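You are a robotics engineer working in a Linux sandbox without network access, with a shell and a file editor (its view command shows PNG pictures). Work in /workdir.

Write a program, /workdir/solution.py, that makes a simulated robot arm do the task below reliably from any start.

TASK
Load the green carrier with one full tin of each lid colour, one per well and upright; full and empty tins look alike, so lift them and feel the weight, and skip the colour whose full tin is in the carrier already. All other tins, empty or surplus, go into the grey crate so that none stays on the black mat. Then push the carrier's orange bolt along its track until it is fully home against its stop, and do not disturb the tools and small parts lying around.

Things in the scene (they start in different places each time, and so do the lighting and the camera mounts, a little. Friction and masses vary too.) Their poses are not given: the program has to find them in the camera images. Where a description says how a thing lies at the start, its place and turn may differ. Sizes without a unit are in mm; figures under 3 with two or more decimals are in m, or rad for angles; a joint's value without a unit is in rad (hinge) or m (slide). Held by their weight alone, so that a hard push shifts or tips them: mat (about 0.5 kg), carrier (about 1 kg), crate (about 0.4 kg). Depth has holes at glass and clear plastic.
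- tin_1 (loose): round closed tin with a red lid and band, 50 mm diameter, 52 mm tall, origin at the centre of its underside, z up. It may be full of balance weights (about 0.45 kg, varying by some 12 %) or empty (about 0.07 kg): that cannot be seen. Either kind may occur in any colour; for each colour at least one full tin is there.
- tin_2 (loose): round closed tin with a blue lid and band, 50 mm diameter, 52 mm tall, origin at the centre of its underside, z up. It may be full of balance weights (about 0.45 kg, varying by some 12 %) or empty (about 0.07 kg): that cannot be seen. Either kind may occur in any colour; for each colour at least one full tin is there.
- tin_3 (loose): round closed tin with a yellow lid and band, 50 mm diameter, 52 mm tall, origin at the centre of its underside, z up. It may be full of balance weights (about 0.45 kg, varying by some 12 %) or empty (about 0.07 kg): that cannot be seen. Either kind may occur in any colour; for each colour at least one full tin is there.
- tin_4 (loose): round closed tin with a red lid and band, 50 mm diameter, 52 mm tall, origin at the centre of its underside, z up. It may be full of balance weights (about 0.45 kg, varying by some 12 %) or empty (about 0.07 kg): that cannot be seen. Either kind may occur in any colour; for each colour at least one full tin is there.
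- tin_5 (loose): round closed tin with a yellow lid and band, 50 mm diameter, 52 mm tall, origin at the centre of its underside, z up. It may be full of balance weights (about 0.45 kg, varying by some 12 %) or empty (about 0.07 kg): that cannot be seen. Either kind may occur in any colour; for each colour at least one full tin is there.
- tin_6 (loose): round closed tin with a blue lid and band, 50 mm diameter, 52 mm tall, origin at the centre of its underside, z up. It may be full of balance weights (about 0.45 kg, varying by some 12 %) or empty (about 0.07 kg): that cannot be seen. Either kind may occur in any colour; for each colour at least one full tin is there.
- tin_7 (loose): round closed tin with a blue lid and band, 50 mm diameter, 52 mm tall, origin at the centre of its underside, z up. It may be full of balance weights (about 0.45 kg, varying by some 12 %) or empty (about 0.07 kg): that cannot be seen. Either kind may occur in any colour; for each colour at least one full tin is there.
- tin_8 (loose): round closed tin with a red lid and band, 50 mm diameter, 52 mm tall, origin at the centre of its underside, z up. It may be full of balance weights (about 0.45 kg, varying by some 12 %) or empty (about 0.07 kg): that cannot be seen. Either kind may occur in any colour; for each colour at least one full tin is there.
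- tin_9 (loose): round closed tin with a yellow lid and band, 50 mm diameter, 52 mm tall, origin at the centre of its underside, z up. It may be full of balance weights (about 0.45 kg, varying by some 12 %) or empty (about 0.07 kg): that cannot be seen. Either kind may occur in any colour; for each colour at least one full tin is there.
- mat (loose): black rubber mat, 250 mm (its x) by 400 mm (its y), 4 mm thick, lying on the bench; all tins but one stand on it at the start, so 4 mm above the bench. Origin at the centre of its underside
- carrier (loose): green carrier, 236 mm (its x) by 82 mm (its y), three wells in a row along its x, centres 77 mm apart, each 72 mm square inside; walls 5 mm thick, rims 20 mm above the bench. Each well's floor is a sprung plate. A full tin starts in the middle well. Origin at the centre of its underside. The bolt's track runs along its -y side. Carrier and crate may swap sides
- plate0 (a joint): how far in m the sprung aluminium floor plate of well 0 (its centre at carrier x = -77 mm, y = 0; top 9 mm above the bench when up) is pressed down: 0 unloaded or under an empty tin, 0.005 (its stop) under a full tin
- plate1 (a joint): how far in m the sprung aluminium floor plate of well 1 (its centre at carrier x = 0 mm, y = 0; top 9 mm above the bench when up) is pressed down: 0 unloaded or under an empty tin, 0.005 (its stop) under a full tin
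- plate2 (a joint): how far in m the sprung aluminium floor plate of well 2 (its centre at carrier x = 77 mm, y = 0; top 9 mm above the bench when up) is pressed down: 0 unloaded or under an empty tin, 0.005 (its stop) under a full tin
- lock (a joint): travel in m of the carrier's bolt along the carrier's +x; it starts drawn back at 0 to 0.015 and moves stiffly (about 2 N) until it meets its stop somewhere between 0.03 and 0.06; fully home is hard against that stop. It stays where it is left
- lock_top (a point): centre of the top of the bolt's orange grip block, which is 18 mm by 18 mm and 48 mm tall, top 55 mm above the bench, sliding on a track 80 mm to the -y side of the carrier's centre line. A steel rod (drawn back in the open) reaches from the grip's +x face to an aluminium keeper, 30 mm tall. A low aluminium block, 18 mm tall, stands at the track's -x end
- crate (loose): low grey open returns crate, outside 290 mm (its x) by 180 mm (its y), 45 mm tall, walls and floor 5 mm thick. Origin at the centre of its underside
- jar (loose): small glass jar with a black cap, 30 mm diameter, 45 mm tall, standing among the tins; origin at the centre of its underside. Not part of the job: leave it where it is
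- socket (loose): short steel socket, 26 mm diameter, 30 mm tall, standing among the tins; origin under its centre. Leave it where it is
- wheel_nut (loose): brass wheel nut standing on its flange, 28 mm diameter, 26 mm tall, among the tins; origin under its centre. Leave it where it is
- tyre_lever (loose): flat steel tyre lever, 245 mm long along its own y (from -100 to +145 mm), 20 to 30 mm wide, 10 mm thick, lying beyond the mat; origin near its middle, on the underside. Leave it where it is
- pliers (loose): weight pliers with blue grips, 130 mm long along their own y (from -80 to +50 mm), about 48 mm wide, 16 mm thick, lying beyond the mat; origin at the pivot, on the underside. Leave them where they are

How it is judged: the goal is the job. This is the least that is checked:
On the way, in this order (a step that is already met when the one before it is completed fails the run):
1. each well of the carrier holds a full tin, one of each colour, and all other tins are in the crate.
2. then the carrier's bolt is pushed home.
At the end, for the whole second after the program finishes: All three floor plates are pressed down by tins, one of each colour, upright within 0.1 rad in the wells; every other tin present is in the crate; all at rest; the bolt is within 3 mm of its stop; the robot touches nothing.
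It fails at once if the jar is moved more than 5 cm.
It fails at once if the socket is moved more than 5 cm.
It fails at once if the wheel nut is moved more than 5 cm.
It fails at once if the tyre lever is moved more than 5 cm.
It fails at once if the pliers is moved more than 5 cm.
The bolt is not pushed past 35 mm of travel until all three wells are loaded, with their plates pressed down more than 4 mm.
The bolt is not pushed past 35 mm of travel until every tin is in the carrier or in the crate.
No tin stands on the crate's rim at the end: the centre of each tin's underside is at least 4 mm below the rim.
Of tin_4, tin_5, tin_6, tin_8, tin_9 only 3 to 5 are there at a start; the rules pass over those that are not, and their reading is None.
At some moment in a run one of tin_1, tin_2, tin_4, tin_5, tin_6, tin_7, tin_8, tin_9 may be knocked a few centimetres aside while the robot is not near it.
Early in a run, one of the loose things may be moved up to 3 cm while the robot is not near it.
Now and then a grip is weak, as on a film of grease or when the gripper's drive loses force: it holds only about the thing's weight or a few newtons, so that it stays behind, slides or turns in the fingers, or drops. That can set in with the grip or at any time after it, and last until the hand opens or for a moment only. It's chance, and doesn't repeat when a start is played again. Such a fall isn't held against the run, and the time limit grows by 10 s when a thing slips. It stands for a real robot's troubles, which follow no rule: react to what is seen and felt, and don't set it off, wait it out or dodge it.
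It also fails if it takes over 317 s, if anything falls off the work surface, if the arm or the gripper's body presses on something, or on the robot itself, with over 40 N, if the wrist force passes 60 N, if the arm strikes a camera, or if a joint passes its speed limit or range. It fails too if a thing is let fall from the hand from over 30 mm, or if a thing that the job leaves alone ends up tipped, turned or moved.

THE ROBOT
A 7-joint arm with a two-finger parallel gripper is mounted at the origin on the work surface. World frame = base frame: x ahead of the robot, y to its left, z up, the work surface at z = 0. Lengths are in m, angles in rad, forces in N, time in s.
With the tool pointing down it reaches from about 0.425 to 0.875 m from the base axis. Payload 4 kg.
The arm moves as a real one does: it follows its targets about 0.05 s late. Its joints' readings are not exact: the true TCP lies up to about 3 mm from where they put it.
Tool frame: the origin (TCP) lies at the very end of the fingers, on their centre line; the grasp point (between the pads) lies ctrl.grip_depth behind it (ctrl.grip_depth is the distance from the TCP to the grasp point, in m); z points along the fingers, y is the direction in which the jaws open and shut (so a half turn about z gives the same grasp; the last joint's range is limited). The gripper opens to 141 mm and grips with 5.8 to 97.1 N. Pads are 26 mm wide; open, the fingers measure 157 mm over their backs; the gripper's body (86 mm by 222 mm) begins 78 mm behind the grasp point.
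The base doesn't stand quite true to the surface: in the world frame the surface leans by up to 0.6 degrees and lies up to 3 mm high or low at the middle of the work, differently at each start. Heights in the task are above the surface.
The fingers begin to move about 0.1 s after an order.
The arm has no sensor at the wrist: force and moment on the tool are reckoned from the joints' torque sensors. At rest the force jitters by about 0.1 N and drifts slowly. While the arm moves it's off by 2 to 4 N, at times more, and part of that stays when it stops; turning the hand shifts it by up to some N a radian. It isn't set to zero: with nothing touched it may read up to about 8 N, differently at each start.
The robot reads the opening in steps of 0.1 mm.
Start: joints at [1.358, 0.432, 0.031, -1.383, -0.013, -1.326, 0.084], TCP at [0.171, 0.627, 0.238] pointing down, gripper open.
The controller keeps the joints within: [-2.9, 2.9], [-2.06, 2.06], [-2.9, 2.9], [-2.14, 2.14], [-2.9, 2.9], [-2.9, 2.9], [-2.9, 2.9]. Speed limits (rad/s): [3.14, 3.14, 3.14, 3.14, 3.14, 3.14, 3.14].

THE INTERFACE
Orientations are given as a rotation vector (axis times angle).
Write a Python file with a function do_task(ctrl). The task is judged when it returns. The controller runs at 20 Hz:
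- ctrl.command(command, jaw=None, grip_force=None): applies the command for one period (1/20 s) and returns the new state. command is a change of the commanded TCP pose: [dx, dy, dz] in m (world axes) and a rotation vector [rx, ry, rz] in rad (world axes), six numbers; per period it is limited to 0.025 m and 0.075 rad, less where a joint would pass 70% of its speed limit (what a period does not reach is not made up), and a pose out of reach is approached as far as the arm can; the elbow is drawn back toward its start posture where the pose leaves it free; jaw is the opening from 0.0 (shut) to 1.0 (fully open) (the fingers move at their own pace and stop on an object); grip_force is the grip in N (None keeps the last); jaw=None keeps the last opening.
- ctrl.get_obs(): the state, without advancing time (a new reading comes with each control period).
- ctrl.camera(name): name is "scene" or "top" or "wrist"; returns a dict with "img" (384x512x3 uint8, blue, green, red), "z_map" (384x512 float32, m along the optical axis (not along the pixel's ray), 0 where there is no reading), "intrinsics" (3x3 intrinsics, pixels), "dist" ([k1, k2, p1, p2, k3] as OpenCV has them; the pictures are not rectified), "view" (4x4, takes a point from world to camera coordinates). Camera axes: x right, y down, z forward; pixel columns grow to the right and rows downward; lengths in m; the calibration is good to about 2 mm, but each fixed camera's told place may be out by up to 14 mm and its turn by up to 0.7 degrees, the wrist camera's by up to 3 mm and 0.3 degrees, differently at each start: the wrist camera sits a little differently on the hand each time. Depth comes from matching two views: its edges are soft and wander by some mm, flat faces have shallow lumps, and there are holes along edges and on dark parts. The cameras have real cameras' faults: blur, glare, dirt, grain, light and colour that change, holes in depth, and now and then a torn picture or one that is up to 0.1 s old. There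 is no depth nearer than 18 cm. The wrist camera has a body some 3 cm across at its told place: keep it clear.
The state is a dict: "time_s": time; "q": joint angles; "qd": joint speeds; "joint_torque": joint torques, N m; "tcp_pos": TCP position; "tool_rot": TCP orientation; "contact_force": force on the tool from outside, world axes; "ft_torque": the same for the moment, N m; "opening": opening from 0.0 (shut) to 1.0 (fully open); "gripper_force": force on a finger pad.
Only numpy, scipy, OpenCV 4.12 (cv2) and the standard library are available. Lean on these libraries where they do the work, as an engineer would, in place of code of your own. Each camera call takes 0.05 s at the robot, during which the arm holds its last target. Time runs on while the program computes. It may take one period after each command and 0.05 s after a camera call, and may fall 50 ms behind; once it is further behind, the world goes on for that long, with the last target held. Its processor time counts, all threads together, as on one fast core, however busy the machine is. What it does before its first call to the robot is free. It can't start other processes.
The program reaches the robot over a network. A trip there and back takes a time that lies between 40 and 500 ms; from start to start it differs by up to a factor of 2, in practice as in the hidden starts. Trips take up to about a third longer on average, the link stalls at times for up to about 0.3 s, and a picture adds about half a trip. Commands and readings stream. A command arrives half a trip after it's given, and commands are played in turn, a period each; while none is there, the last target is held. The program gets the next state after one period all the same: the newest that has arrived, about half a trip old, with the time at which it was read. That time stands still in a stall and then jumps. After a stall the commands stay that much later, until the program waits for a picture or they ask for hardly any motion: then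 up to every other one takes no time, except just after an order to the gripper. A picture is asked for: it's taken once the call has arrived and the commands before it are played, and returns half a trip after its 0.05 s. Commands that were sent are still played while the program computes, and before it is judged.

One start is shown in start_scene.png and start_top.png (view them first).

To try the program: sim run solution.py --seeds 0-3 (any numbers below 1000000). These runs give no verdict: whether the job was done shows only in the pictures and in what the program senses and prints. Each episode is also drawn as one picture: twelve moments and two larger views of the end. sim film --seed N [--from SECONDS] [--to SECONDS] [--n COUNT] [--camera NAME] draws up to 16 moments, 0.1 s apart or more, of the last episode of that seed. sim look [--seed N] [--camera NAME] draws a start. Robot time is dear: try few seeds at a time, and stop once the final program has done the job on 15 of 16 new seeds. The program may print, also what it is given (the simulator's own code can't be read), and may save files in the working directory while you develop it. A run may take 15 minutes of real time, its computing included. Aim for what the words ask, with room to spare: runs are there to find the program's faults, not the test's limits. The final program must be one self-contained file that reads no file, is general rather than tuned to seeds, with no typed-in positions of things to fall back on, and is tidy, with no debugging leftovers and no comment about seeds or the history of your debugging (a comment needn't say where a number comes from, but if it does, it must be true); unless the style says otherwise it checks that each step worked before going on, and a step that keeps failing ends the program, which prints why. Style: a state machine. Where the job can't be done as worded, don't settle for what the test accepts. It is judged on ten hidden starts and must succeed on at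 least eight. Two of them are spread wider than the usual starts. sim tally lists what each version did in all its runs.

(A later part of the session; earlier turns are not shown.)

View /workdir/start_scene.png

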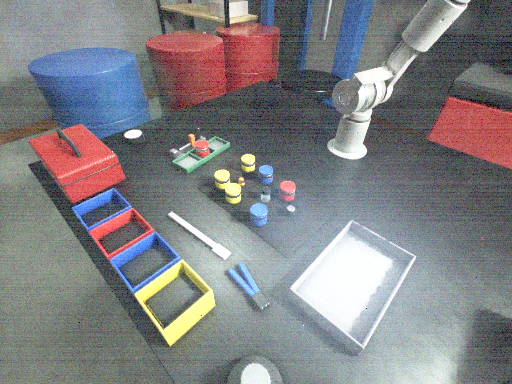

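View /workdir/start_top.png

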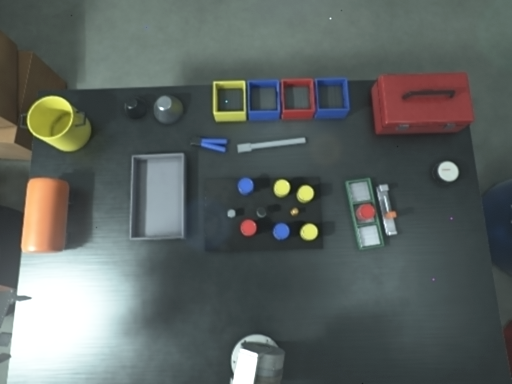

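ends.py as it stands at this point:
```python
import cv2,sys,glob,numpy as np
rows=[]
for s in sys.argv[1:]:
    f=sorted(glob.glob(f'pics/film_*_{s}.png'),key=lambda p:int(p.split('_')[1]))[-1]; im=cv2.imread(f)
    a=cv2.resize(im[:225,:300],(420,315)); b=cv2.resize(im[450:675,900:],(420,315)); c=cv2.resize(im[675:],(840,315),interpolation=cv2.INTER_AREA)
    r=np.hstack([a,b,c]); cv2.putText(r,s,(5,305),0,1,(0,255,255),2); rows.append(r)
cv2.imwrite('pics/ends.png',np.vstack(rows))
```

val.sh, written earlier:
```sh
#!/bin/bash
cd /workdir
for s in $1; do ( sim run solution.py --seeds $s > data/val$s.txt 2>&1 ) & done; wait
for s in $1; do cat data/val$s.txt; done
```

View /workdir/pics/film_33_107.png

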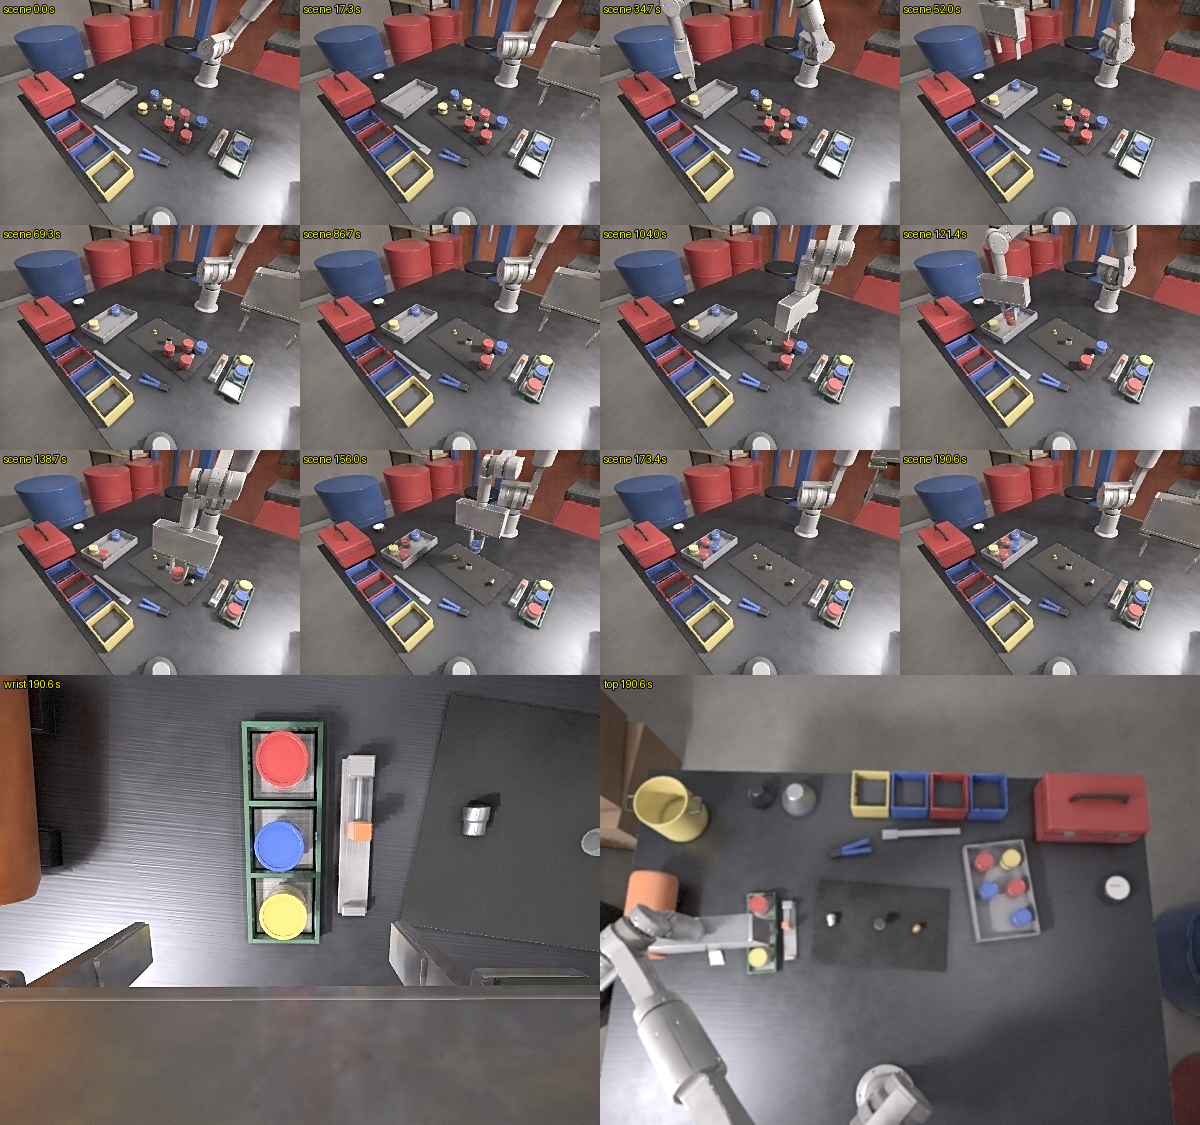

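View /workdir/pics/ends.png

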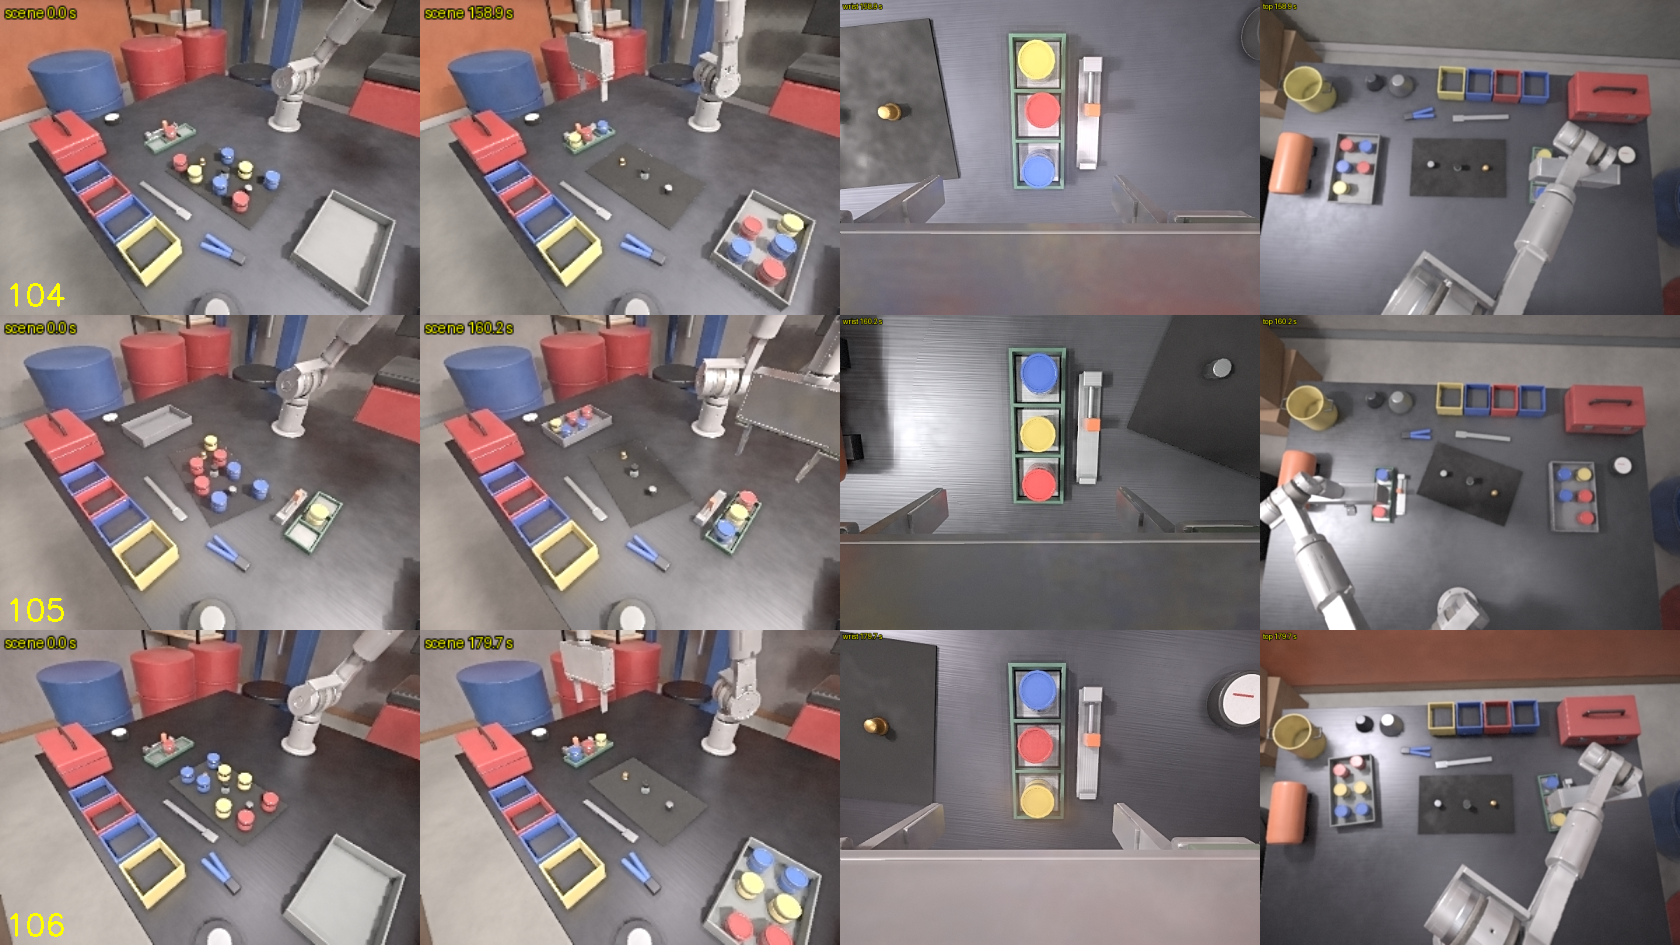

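```bash
cd /workdir && sim film --seed 107 --from 0 --to 20 --n 12 --camera top; sim film --seed 107 --from 86 --to 150 --n 16 --camera wrist
```

```text
picture: /workdir/pics/part_8_107.png
picture: /workdir/pics/part_9_107.png
```

View /workdir/pics/part_8_107.png

View /workdir/pics/part_9_107.png

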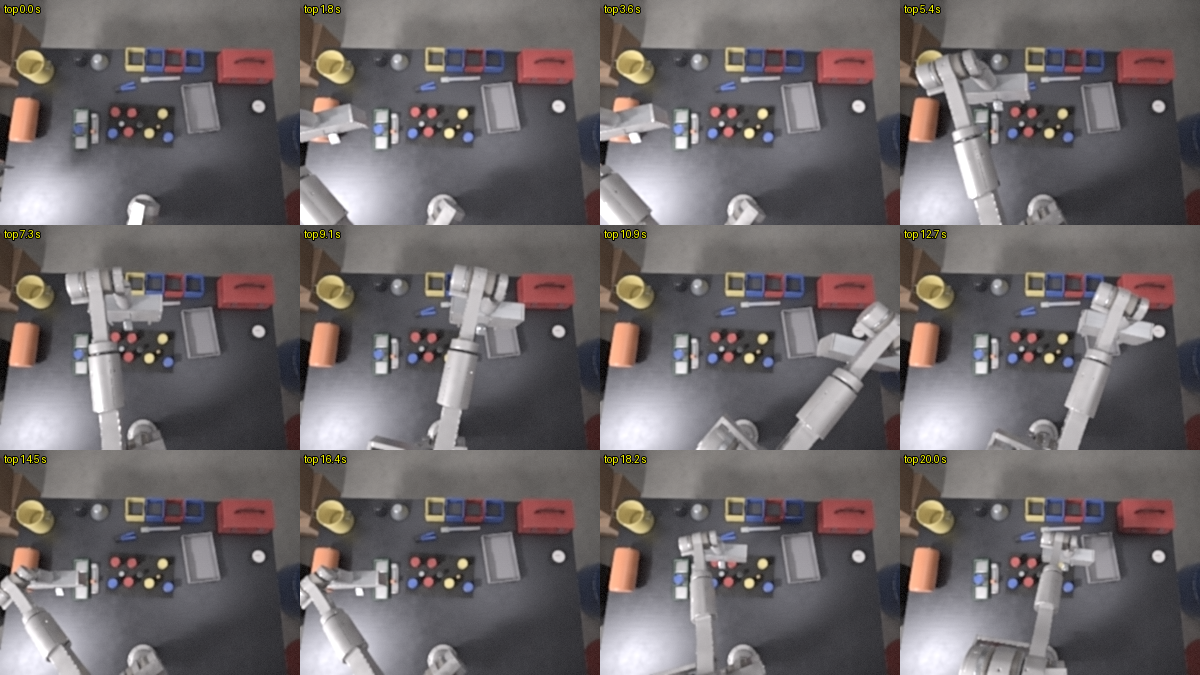

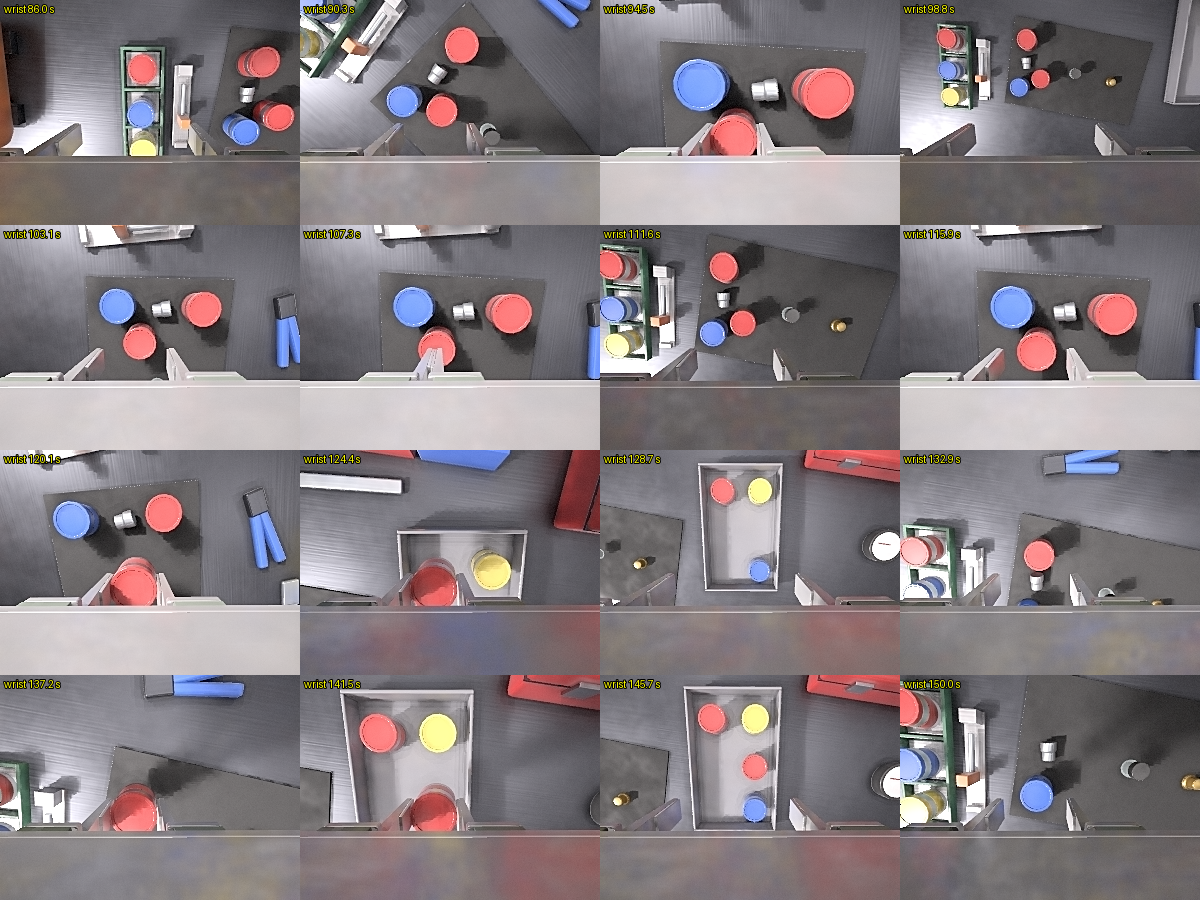

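```bash
cd /workdir && sim film --seed 107 --from 52 --to 70 --n 16 --camera scene
```

```text
picture: /workdir/pics/part_10_107.png
```

View /workdir/pics/part_10_107.png

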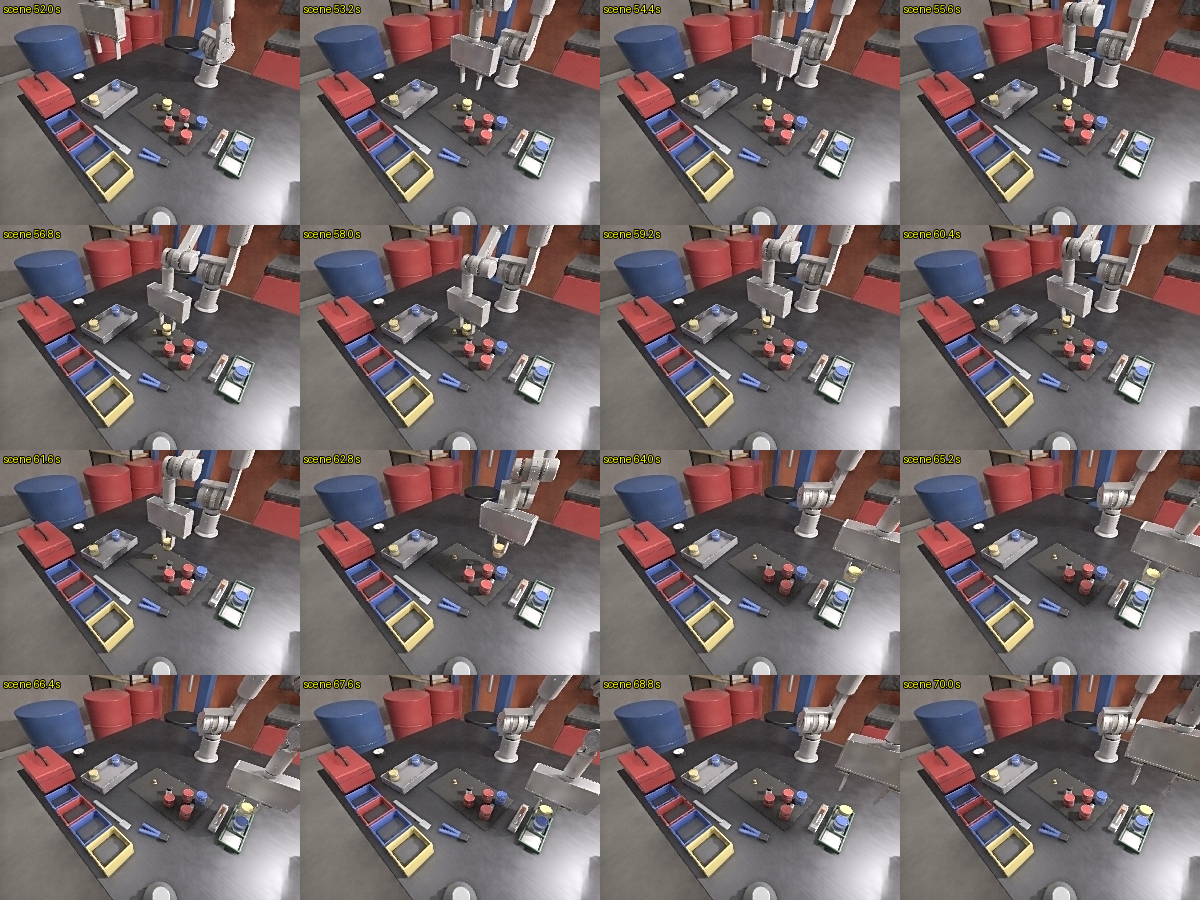

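```bash
cd /workdir && sim film --seed 107 --from 52 --to 53.2 --n 6 --camera top | tee /tmp/o; python3 - <<'EOF'
import cv2
f=open('/tmp/o').read().split()[-1]; im=cv2.imread(f); print(im.shape)
EOF
```

```text
picture: /workdir/pics/part_11_107.png
(600, 1200, 3)
```

View /workdir/pics/part_11_107.png

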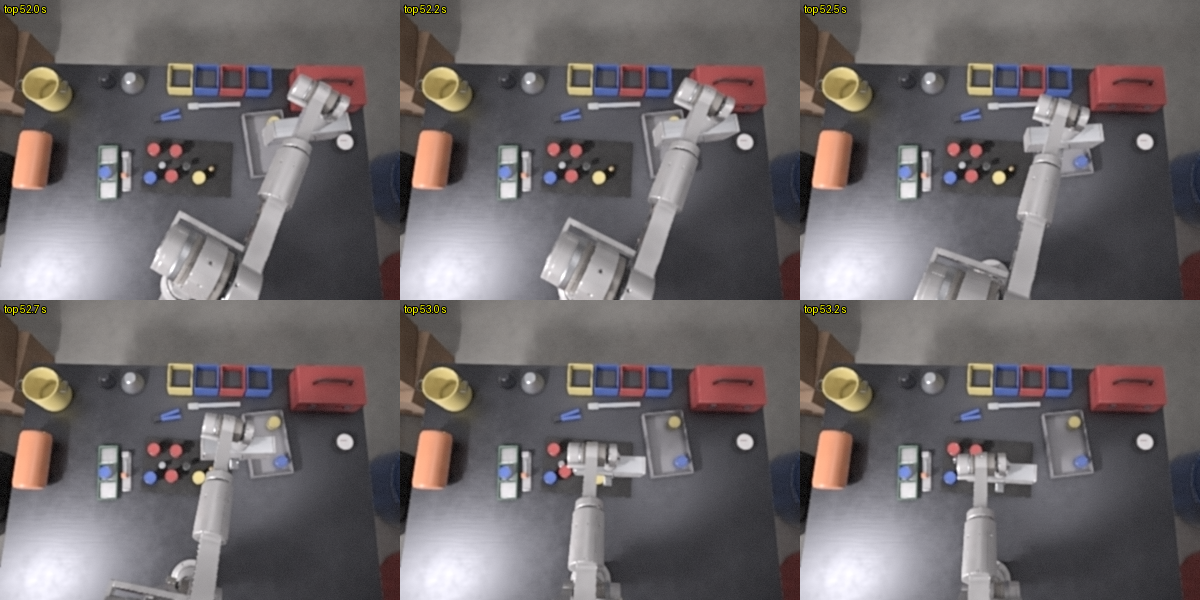

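```bash
cd /workdir && ./val.sh "108 109 110 111"; python3 ends.py 108 109 110 111
```

View /workdir/pics/ends.png

```text
seed 108: ran (148.58 s, 1.36 s of it while the program computed)
  peaks (forces smoothed over 0.04 s; joint_speed as a share of its limit): {'wrist_N': 6.47, 'joint_speed': 0.32}
  printed:
      15.5 s  blue is loaded already; to sort: blue, red, yellow, yellow, yellow, red
      25.7 s  yellow tin weighs 5.2 N: full
      34.1 s  yellow is loaded in well 0
      49.6 s  blue tin is in the crate
      65.7 s  yellow tin is in the crate
      75.9 s  red tin weighs 4.6 N: full
      84.9 s  red is loaded in well 2
     101.5 s  red tin is in the crate
     119.1 s  yellow tin is in the crate
     129.1 s  wells: ['yellow', 'blue', 'red']; 4 tins in the crate, 0 loose
     147.1 s  the bolt is home: carrier x from -0.0315 to 0.0105 m
     147.1 s  done
seed 108 drawn, picture: /workdir/pics/film_39_108.png
1 run
seed 109: ran (151.37 s, 1.21 s of it while the program computed)
  peaks (forces smoothed over 0.04 s; joint_speed as a share of its limit): {'wrist_N': 12.35, 'joint_speed': 0.39}
  printed:
      13.8 s  blue is loaded already; to sort: red, red, yellow, red, blue, yellow
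      24.6 s  red tin weighs 0.9 N: empty
      37.3 s  red tin is in the crate
      48.1 s  yellow tin weighs 4.8 N: full
      56.6 s  yellow is loaded in well 0
      72.6 s  yellow tin is in the crate
      90.4 s  blue tin is in the crate
     100.3 s  red tin weighs 4.5 N: full
     107.4 s  red is loaded in well 2
     124.3 s  red tin is in the crate
     133.2 s  wells: ['yellow', 'blue', 'red']; 4 tins in the crate, 0 loose
     149.9 s  the bolt is home: carrier x from -0.0265 to 0.0104 m
     149.9 s  done
seed 109 drawn, picture: /workdir/pics/film_36_109.png
1 run
seed 110: ran (187.97 s, 1.79 s of it while the program computed)
  peaks (forces smoothed over 0.04 s; joint_speed as a share of its limit): {'wrist_N': 6.26, 'joint_speed': 0.31}
  printed:
      11.0 s  yellow is loaded already; to sort: red, yellow, red, yellow, red, blue, blue, blue
      18.8 s  GRASP: the tin slipped out of the fingers
      38.2 s  yellow tin is in the crate
      47.5 s  red tin weighs 3.9 N: full
      56.5 s  red is loaded in well 0
      75.3 s  yellow tin is in the crate
      91.2 s  red tin is in the crate
     101.4 s  blue tin weighs 3.9 N: full
     109.3 s  blue is loaded in well 2
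     125.8 s  blue tin is in the crate
     142.3 s  red tin is in the crate
     159.8 s  blue tin is in the crate
     168.9 s  wells: ['red', 'yellow', 'blue']; 6 tins in the crate, 0 loose
     186.5 s  the bolt is home: carrier x from -0.0341 to 0.0111 m
     186.5 s  done
seed 110 drawn, picture: /workdir/pics/film_38_110.png
1 run
seed 111: ran (140.11 s, 1.2 s of it while the program computed)
  peaks (forces smoothed over 0.04 s; joint_speed as a share of its limit): {'wrist_N': 6.34, 'joint_speed': 0.36}
  printed:
      11.0 s  red is loaded already; to sort: blue, yellow, yellow, red, blue, yellow
      20.8 s  yellow tin weighs 3.8 N: full
      28.9 s  yellow is loaded in well 0
      39.0 s  blue tin weighs 4.5 N: full
      47.4 s  blue is loaded in well 2
      64.0 s  yellow tin is in the crate
      79.9 s  red tin is in the crate
      98.3 s  yellow tin is in the crate
     114.2 s  blue tin is in the crate
     122.8 s  wells: ['yellow', 'red', 'blue']; 4 tins in the crate, 0 loose
     138.7 s  the bolt is home: carrier x from -0.0220 to 0.0113 m
     138.7 s  done
seed 111 drawn, picture: /workdir/pics/film_37_111.png
1 run
```

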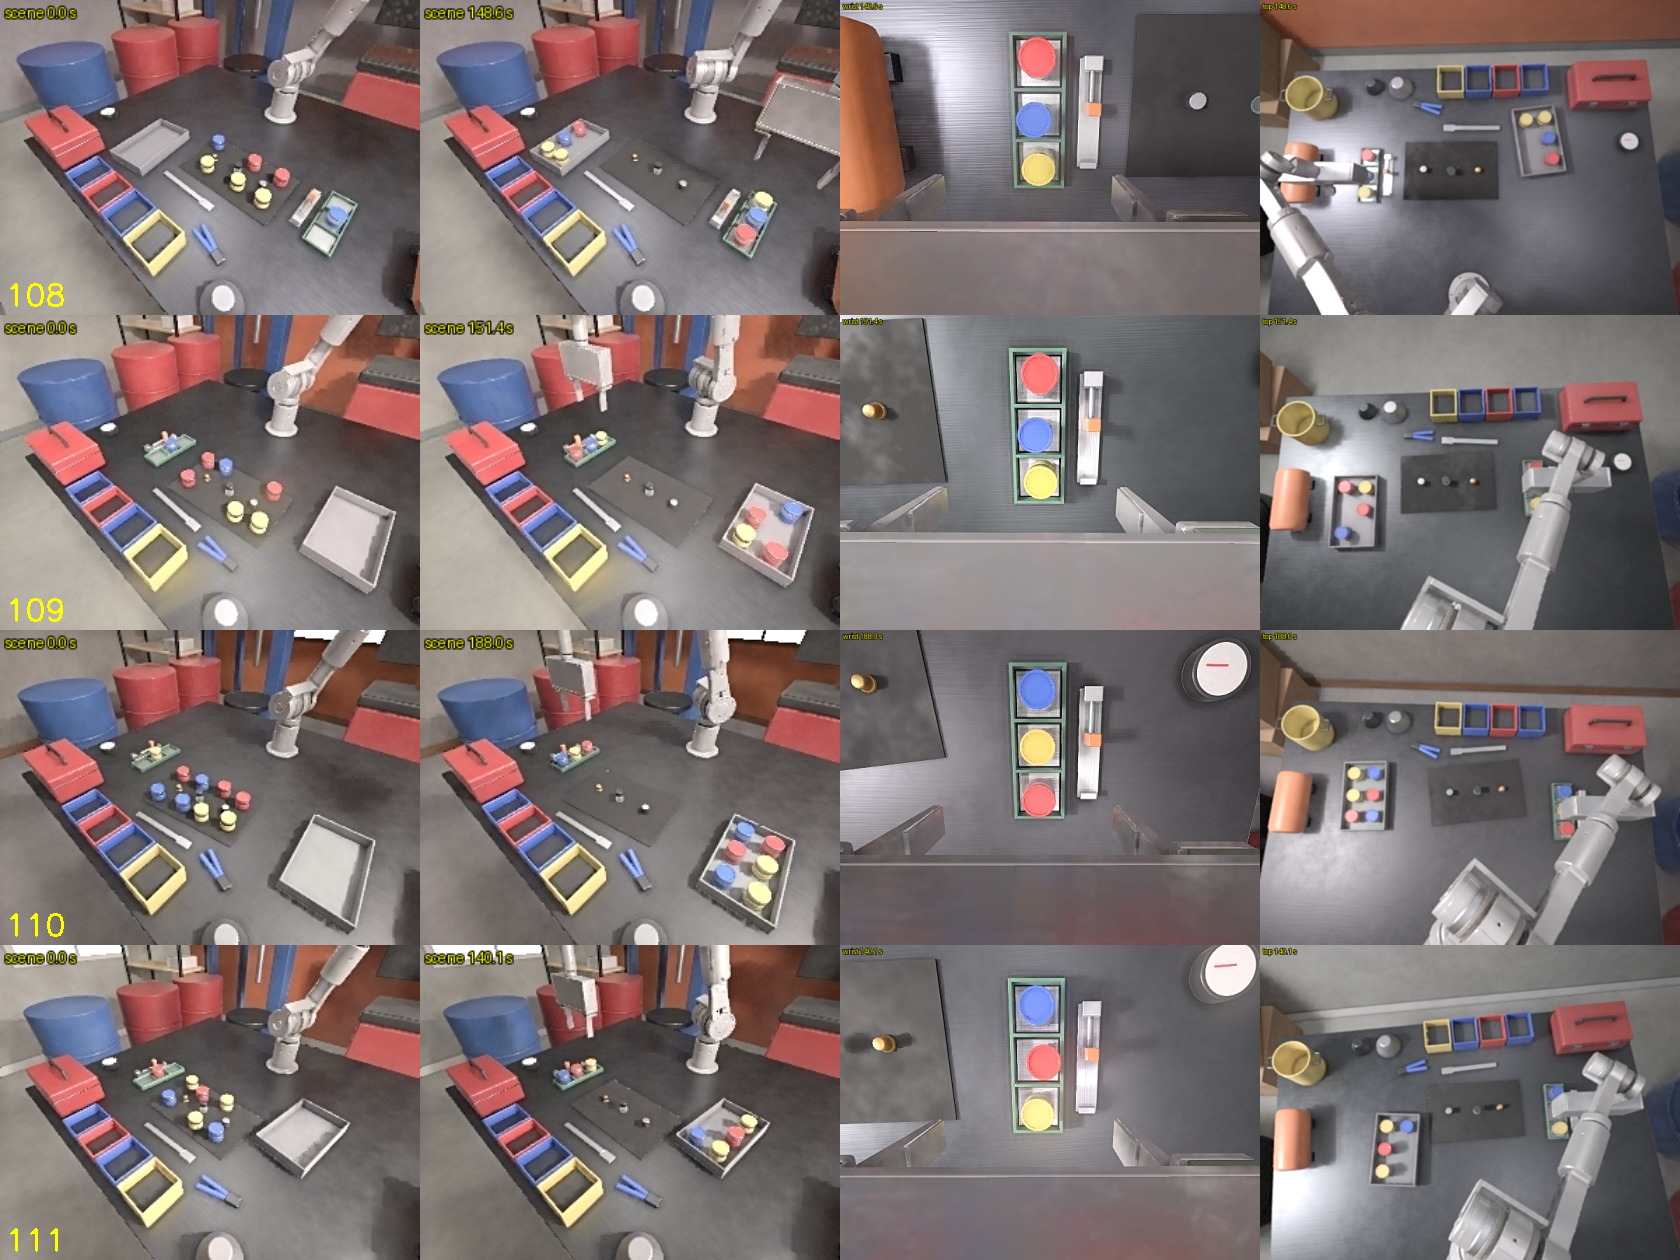

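```bash
cd /workdir && ./val.sh "112 113 114 115"; python3 ends.py 112 113 114 115
```

View /workdir/pics/ends.png

```text
seed 112: ran (169.99 s, 1.57 s of it while the program computed)
  peaks (forces smoothed over 0.04 s; joint_speed as a share of its limit): {'wrist_N': 7.18, 'joint_speed': 0.46}
  printed:
      15.3 s  yellow is loaded already; to sort: red, red, yellow, blue, blue, blue, red
      25.2 s  red tin weighs 0.7 N: empty
      34.5 s  red tin is in the crate
      44.7 s  blue tin weighs 4.9 N: full
      53.0 s  blue is loaded in well 0
      68.7 s  yellow tin is in the crate
      78.6 s  red tin weighs 4.6 N: full
      87.7 s  red is loaded in well 2
     103.4 s  blue tin is in the crate
     123.1 s  blue tin is in the crate
     140.8 s  red tin is in the crate
     151.7 s  wells: ['blue', 'yellow', 'red']; 5 tins in the crate, 0 loose
     168.6 s  the bolt is home: carrier x from -0.0264 to 0.0101 m
     168.6 s  done
seed 112 drawn, picture: /workdir/pics/film_41_112.png
1 run
seed 113: ran (150.95 s, 1.32 s of it while the program computed)
  peaks (forces smoothed over 0.04 s; joint_speed as a share of its limit): {'wrist_N': 7.6, 'joint_speed': 0.28}
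  printed:
      17.4 s  yellow is loaded already; to sort: blue, yellow, blue, red, blue, red
      27.7 s  red tin weighs 4.5 N: full
      36.9 s  red is loaded in well 0
      53.5 s  red tin is in the crate
      63.0 s  blue tin weighs 4.8 N: full
      71.1 s  blue is loaded in well 2
      86.8 s  blue tin is in the crate
     104.7 s  yellow tin is in the crate
     125.4 s  blue tin is in the crate
     134.0 s  wells: ['red', 'yellow', 'blue']; 4 tins in the crate, 0 loose
     149.5 s  the bolt is home: carrier x from -0.0212 to 0.0113 m
     149.5 s  done
seed 113 drawn, picture: /workdir/pics/film_42_113.png
1 run
seed 114: ran (145.42 s, 1.3 s of it while the program computed)
  peaks (forces smoothed over 0.04 s; joint_speed as a share of its limit): {'wrist_N': 7.02, 'joint_speed': 0.31}
  printed:
      13.3 s  yellow is loaded already; to sort: blue, red, blue, yellow, red, blue
      23.4 s  blue tin weighs 5.3 N: full
      32.9 s  blue is loaded in well 0
      51.2 s  yellow tin is in the crate
      67.2 s  blue tin is in the crate
      76.9 s  red tin weighs 4.3 N: full
      84.5 s  red is loaded in well 2
     100.7 s  red tin is in the crate
     118.0 s  blue tin is in the crate
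     126.9 s  wells: ['blue', 'yellow', 'red']; 4 tins in the crate, 0 loose
     144.0 s  the bolt is home: carrier x from -0.0270 to 0.0112 m
     144.0 s  done
seed 114 drawn, picture: /workdir/pics/film_40_114.png
1 run
seed 115: ran (174.46 s, 1.77 s of it while the program computed)
  peaks (forces smoothed over 0.04 s; joint_speed as a share of its limit): {'wrist_N': 9.09, 'joint_speed': 0.35}
  printed:
      13.2 s  yellow is loaded already; to sort: red, yellow, blue, blue, yellow, red, blue
      24.9 s  red tin weighs 4.2 N: full
      34.1 s  red is loaded in well 0
      52.1 s  yellow tin is in the crate
      59.5 s  GRASP: the tin slipped out of the fingers
      70.4 s  blue tin weighs 0.6 N: empty
      77.9 s  blue tin is in the crate
      95.1 s  red tin is in the crate
     105.1 s  blue tin weighs 4.5 N: full
     112.7 s  blue is loaded in well 2
     129.0 s  blue tin is in the crate
     147.8 s  yellow tin is in the crate
     156.3 s  wells: ['red', 'yellow', 'blue']; 5 tins in the crate, 0 loose
     173.0 s  the bolt is home: carrier x from -0.0258 to 0.0111 m
     173.0 s  done
seed 115 drawn, picture: /workdir/pics/film_43_115.png
1 run
```

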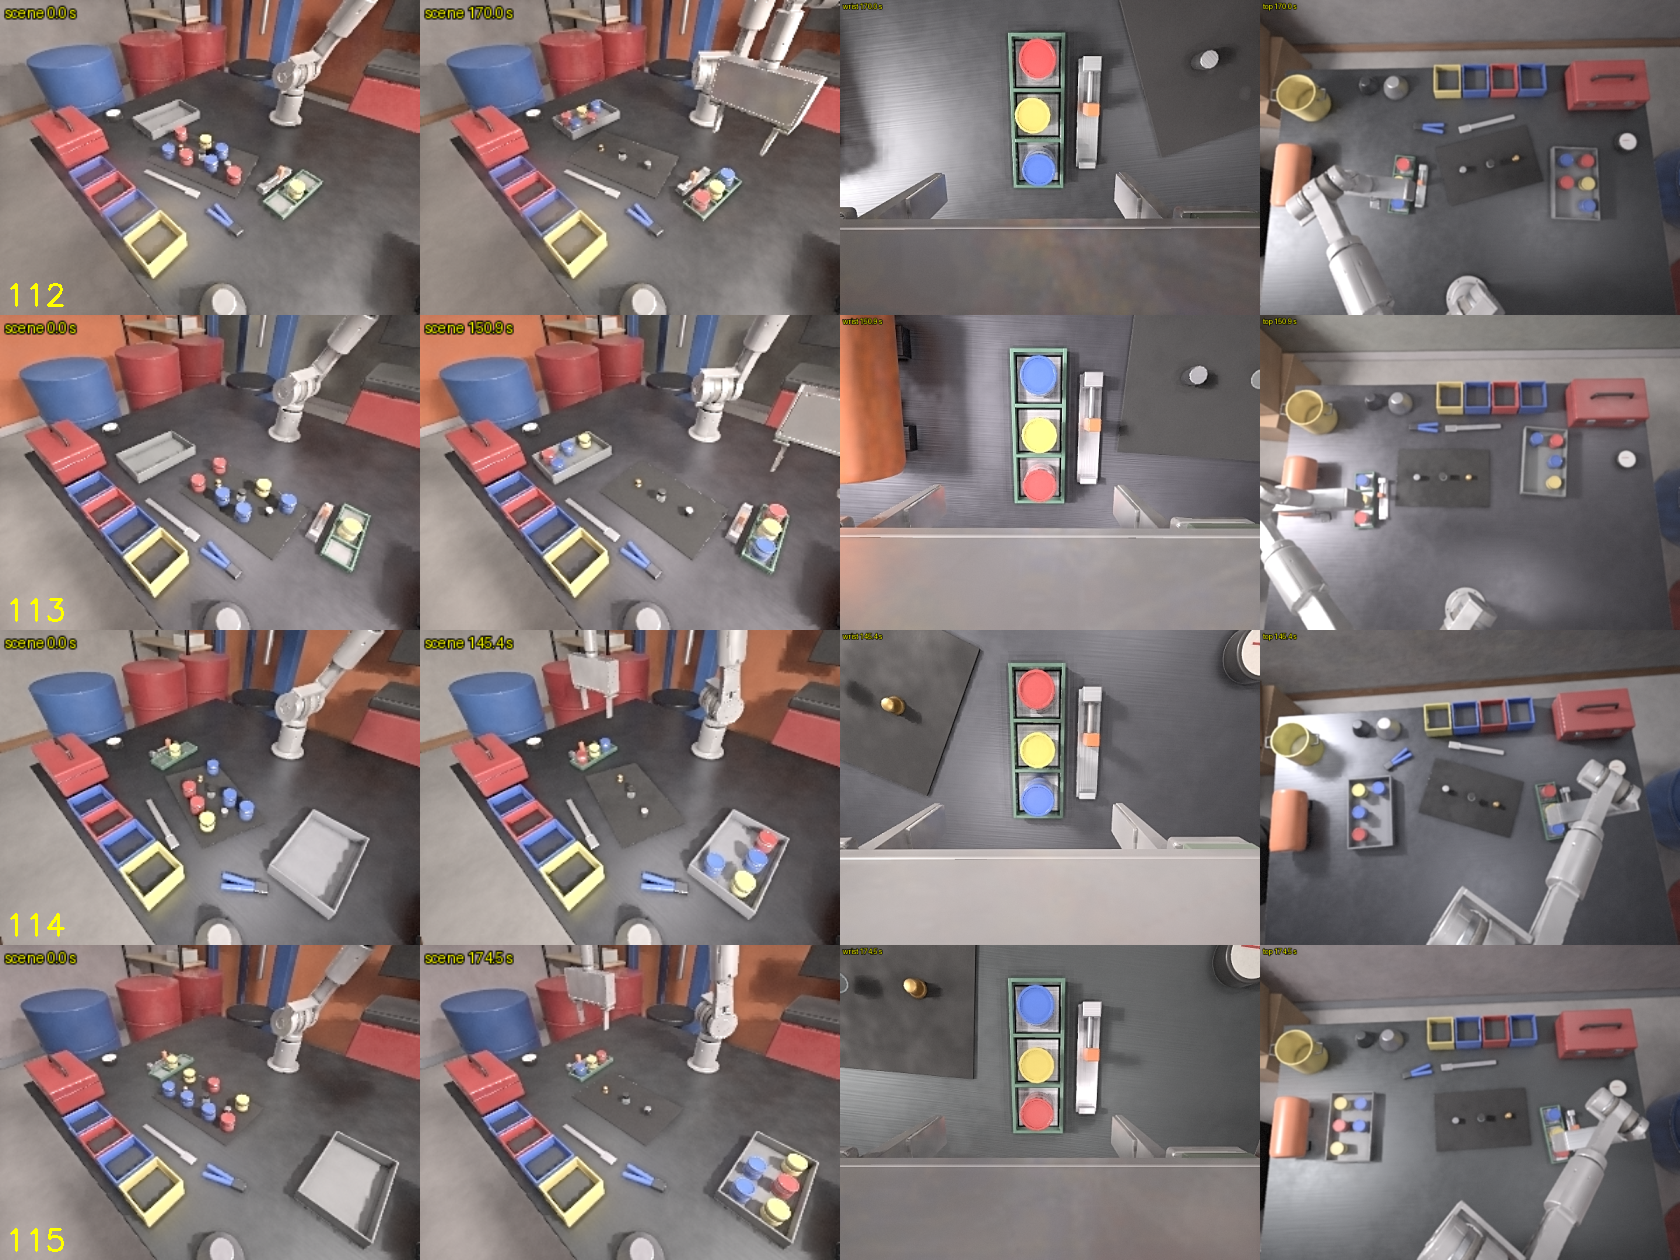

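```bash
cd /workdir && md5sum solution.py && wc -l solution.py && grep -n -E '^(import|from)|open\(' solution.py; sim tally
```

```text
d749a02ebd3db71debe12daf27660432  solution.py
1370 solution.py
10:from collections import Counter
11:from dataclasses import dataclass
12:from enum import Enum, auto
14:import cv2
15:import numpy as np
16:from scipy.optimize import least_squares
17:from scipy.spatial.transform import Rotation
versions 1-2: 4 runs
version 3, dev.py: 2 runs, on seeds 0,9; peak wrist force 6 N, highest fall 0 mm, largest shift of a thing to be left alone 0 mm
version 4, dev.py: 2 runs, on seeds 0,9; peak wrist force 8 N, highest fall 17 mm, largest shift of a thing to be left alone 0 mm
version 5, dev.py: 1 runs, on seeds 3; peak wrist force 3 N, highest fall 1 mm, largest shift of a thing to be left alone 27 mm
version 6, dev.py: 1 runs, on seeds 3; peak wrist force 6 N, highest fall 8 mm, largest shift of a thing to be left alone 27 mm
version 7, dev.py: 1 runs, on seeds 5; peak wrist force 8 N, highest fall 3 mm, largest shift of a thing to be left alone 0 mm
version 8, dev.py: 4 runs, on seeds 1-2,4,11; peak wrist force 7 N, highest fall 1 mm, largest shift of a thing to be left alone 16 mm
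version 9, dev.py: 4 runs, on seeds 20-23; peak wrist force 18 N, highest fall 1 mm, largest shift of a thing to be left alone 0 mm
version 10, dev.py: 3 runs, on seeds 24-26; peak wrist force 23 N, highest fall 64 mm, largest shift of a thing to be left alone 96 mm
version 11, dev.py: 3 runs, on seeds 24,27-28; peak wrist force 14 N, highest fall 60 mm, largest shift of a thing to be left alone 0 mm
version 12, dev.py: 1 runs, on seeds 28; peak wrist force 6 N, highest fall 50 mm, largest shift of a thing to be left alone 0 mm
version 13, dev.py: 1 runs, on seeds 29; peak wrist force 6 N, highest fall 7 mm, largest shift of a thing to be left alone 0 mm
version 14, solution.py as it stands: 16 runs, on seeds 100-115; peak wrist force 16 N, highest fall 5 mm, largest shift of a thing to be left alone 49 mm
```

```bash
cd /workdir && sim tally --help | head; python3 - <<'EOF'
import subprocess,cv2,numpy as np
tiles=[]
for t in (51.5,67,86,189):
    o=subprocess.run(f'sim film --seed 107 --from {t} --to {t+0.1} --n 1 --camera top',shell=True,capture_output=True,text=True).stdout
    im=cv2.imread(o.split()[-1]); print(im.shape)
    h=im.shape[0]; w=h*4//3
    c=im[int(.42*h):int(.70*h),int(.33*w):int(.61*w)]
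    c=cv2.resize(c,(560,420),interpolation=cv2.INTER_CUBIC); cv2.putText(c,f'{t} s',(5,25),0,.8,(0,255,255),2); tiles.append(c)
cv2.imwrite('pics/sock.png',np.vstack([np.hstack(tiles[:2]),np.hstack(tiles[2:])]))
EOF
```

View /workdir/pics/sock.png

```text
usage: sim tally [-h] [program]

positional arguments:
  program

options:
  -h, --help  show this help message and exit
(450, 1200, 3)
(450, 1200, 3)
(450, 1200, 3)
(450, 1200, 3)
```

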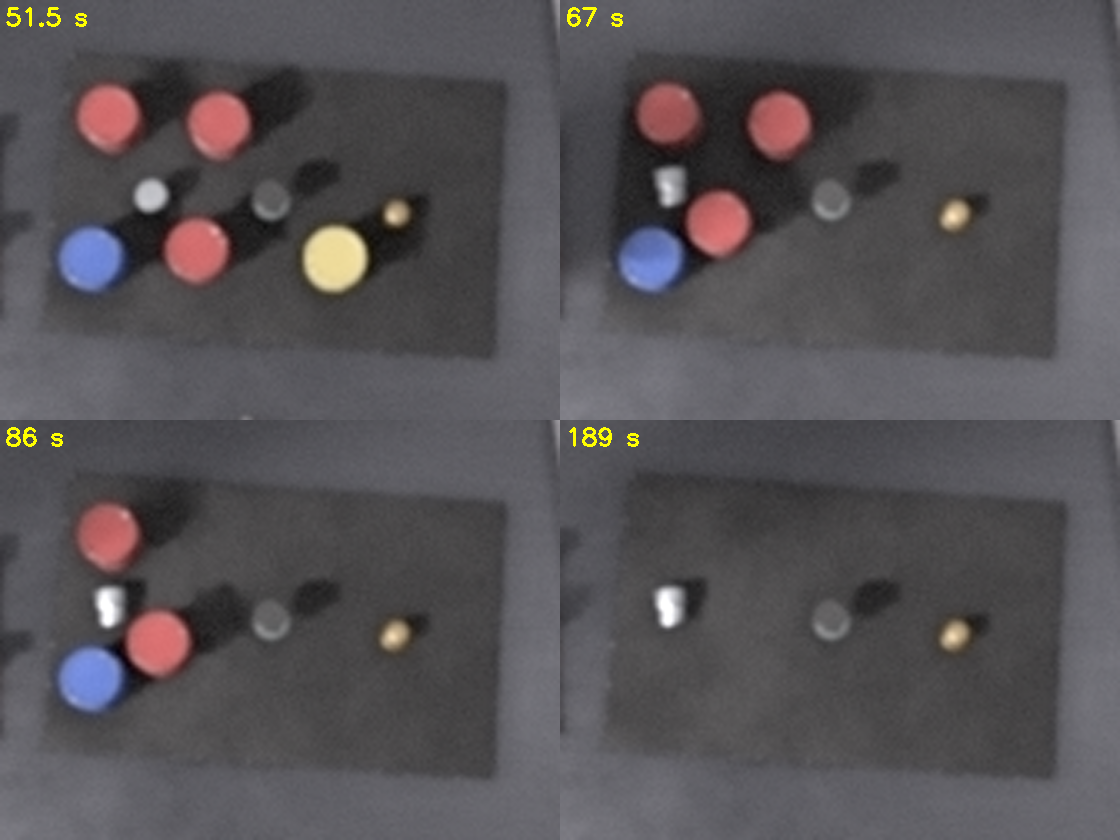

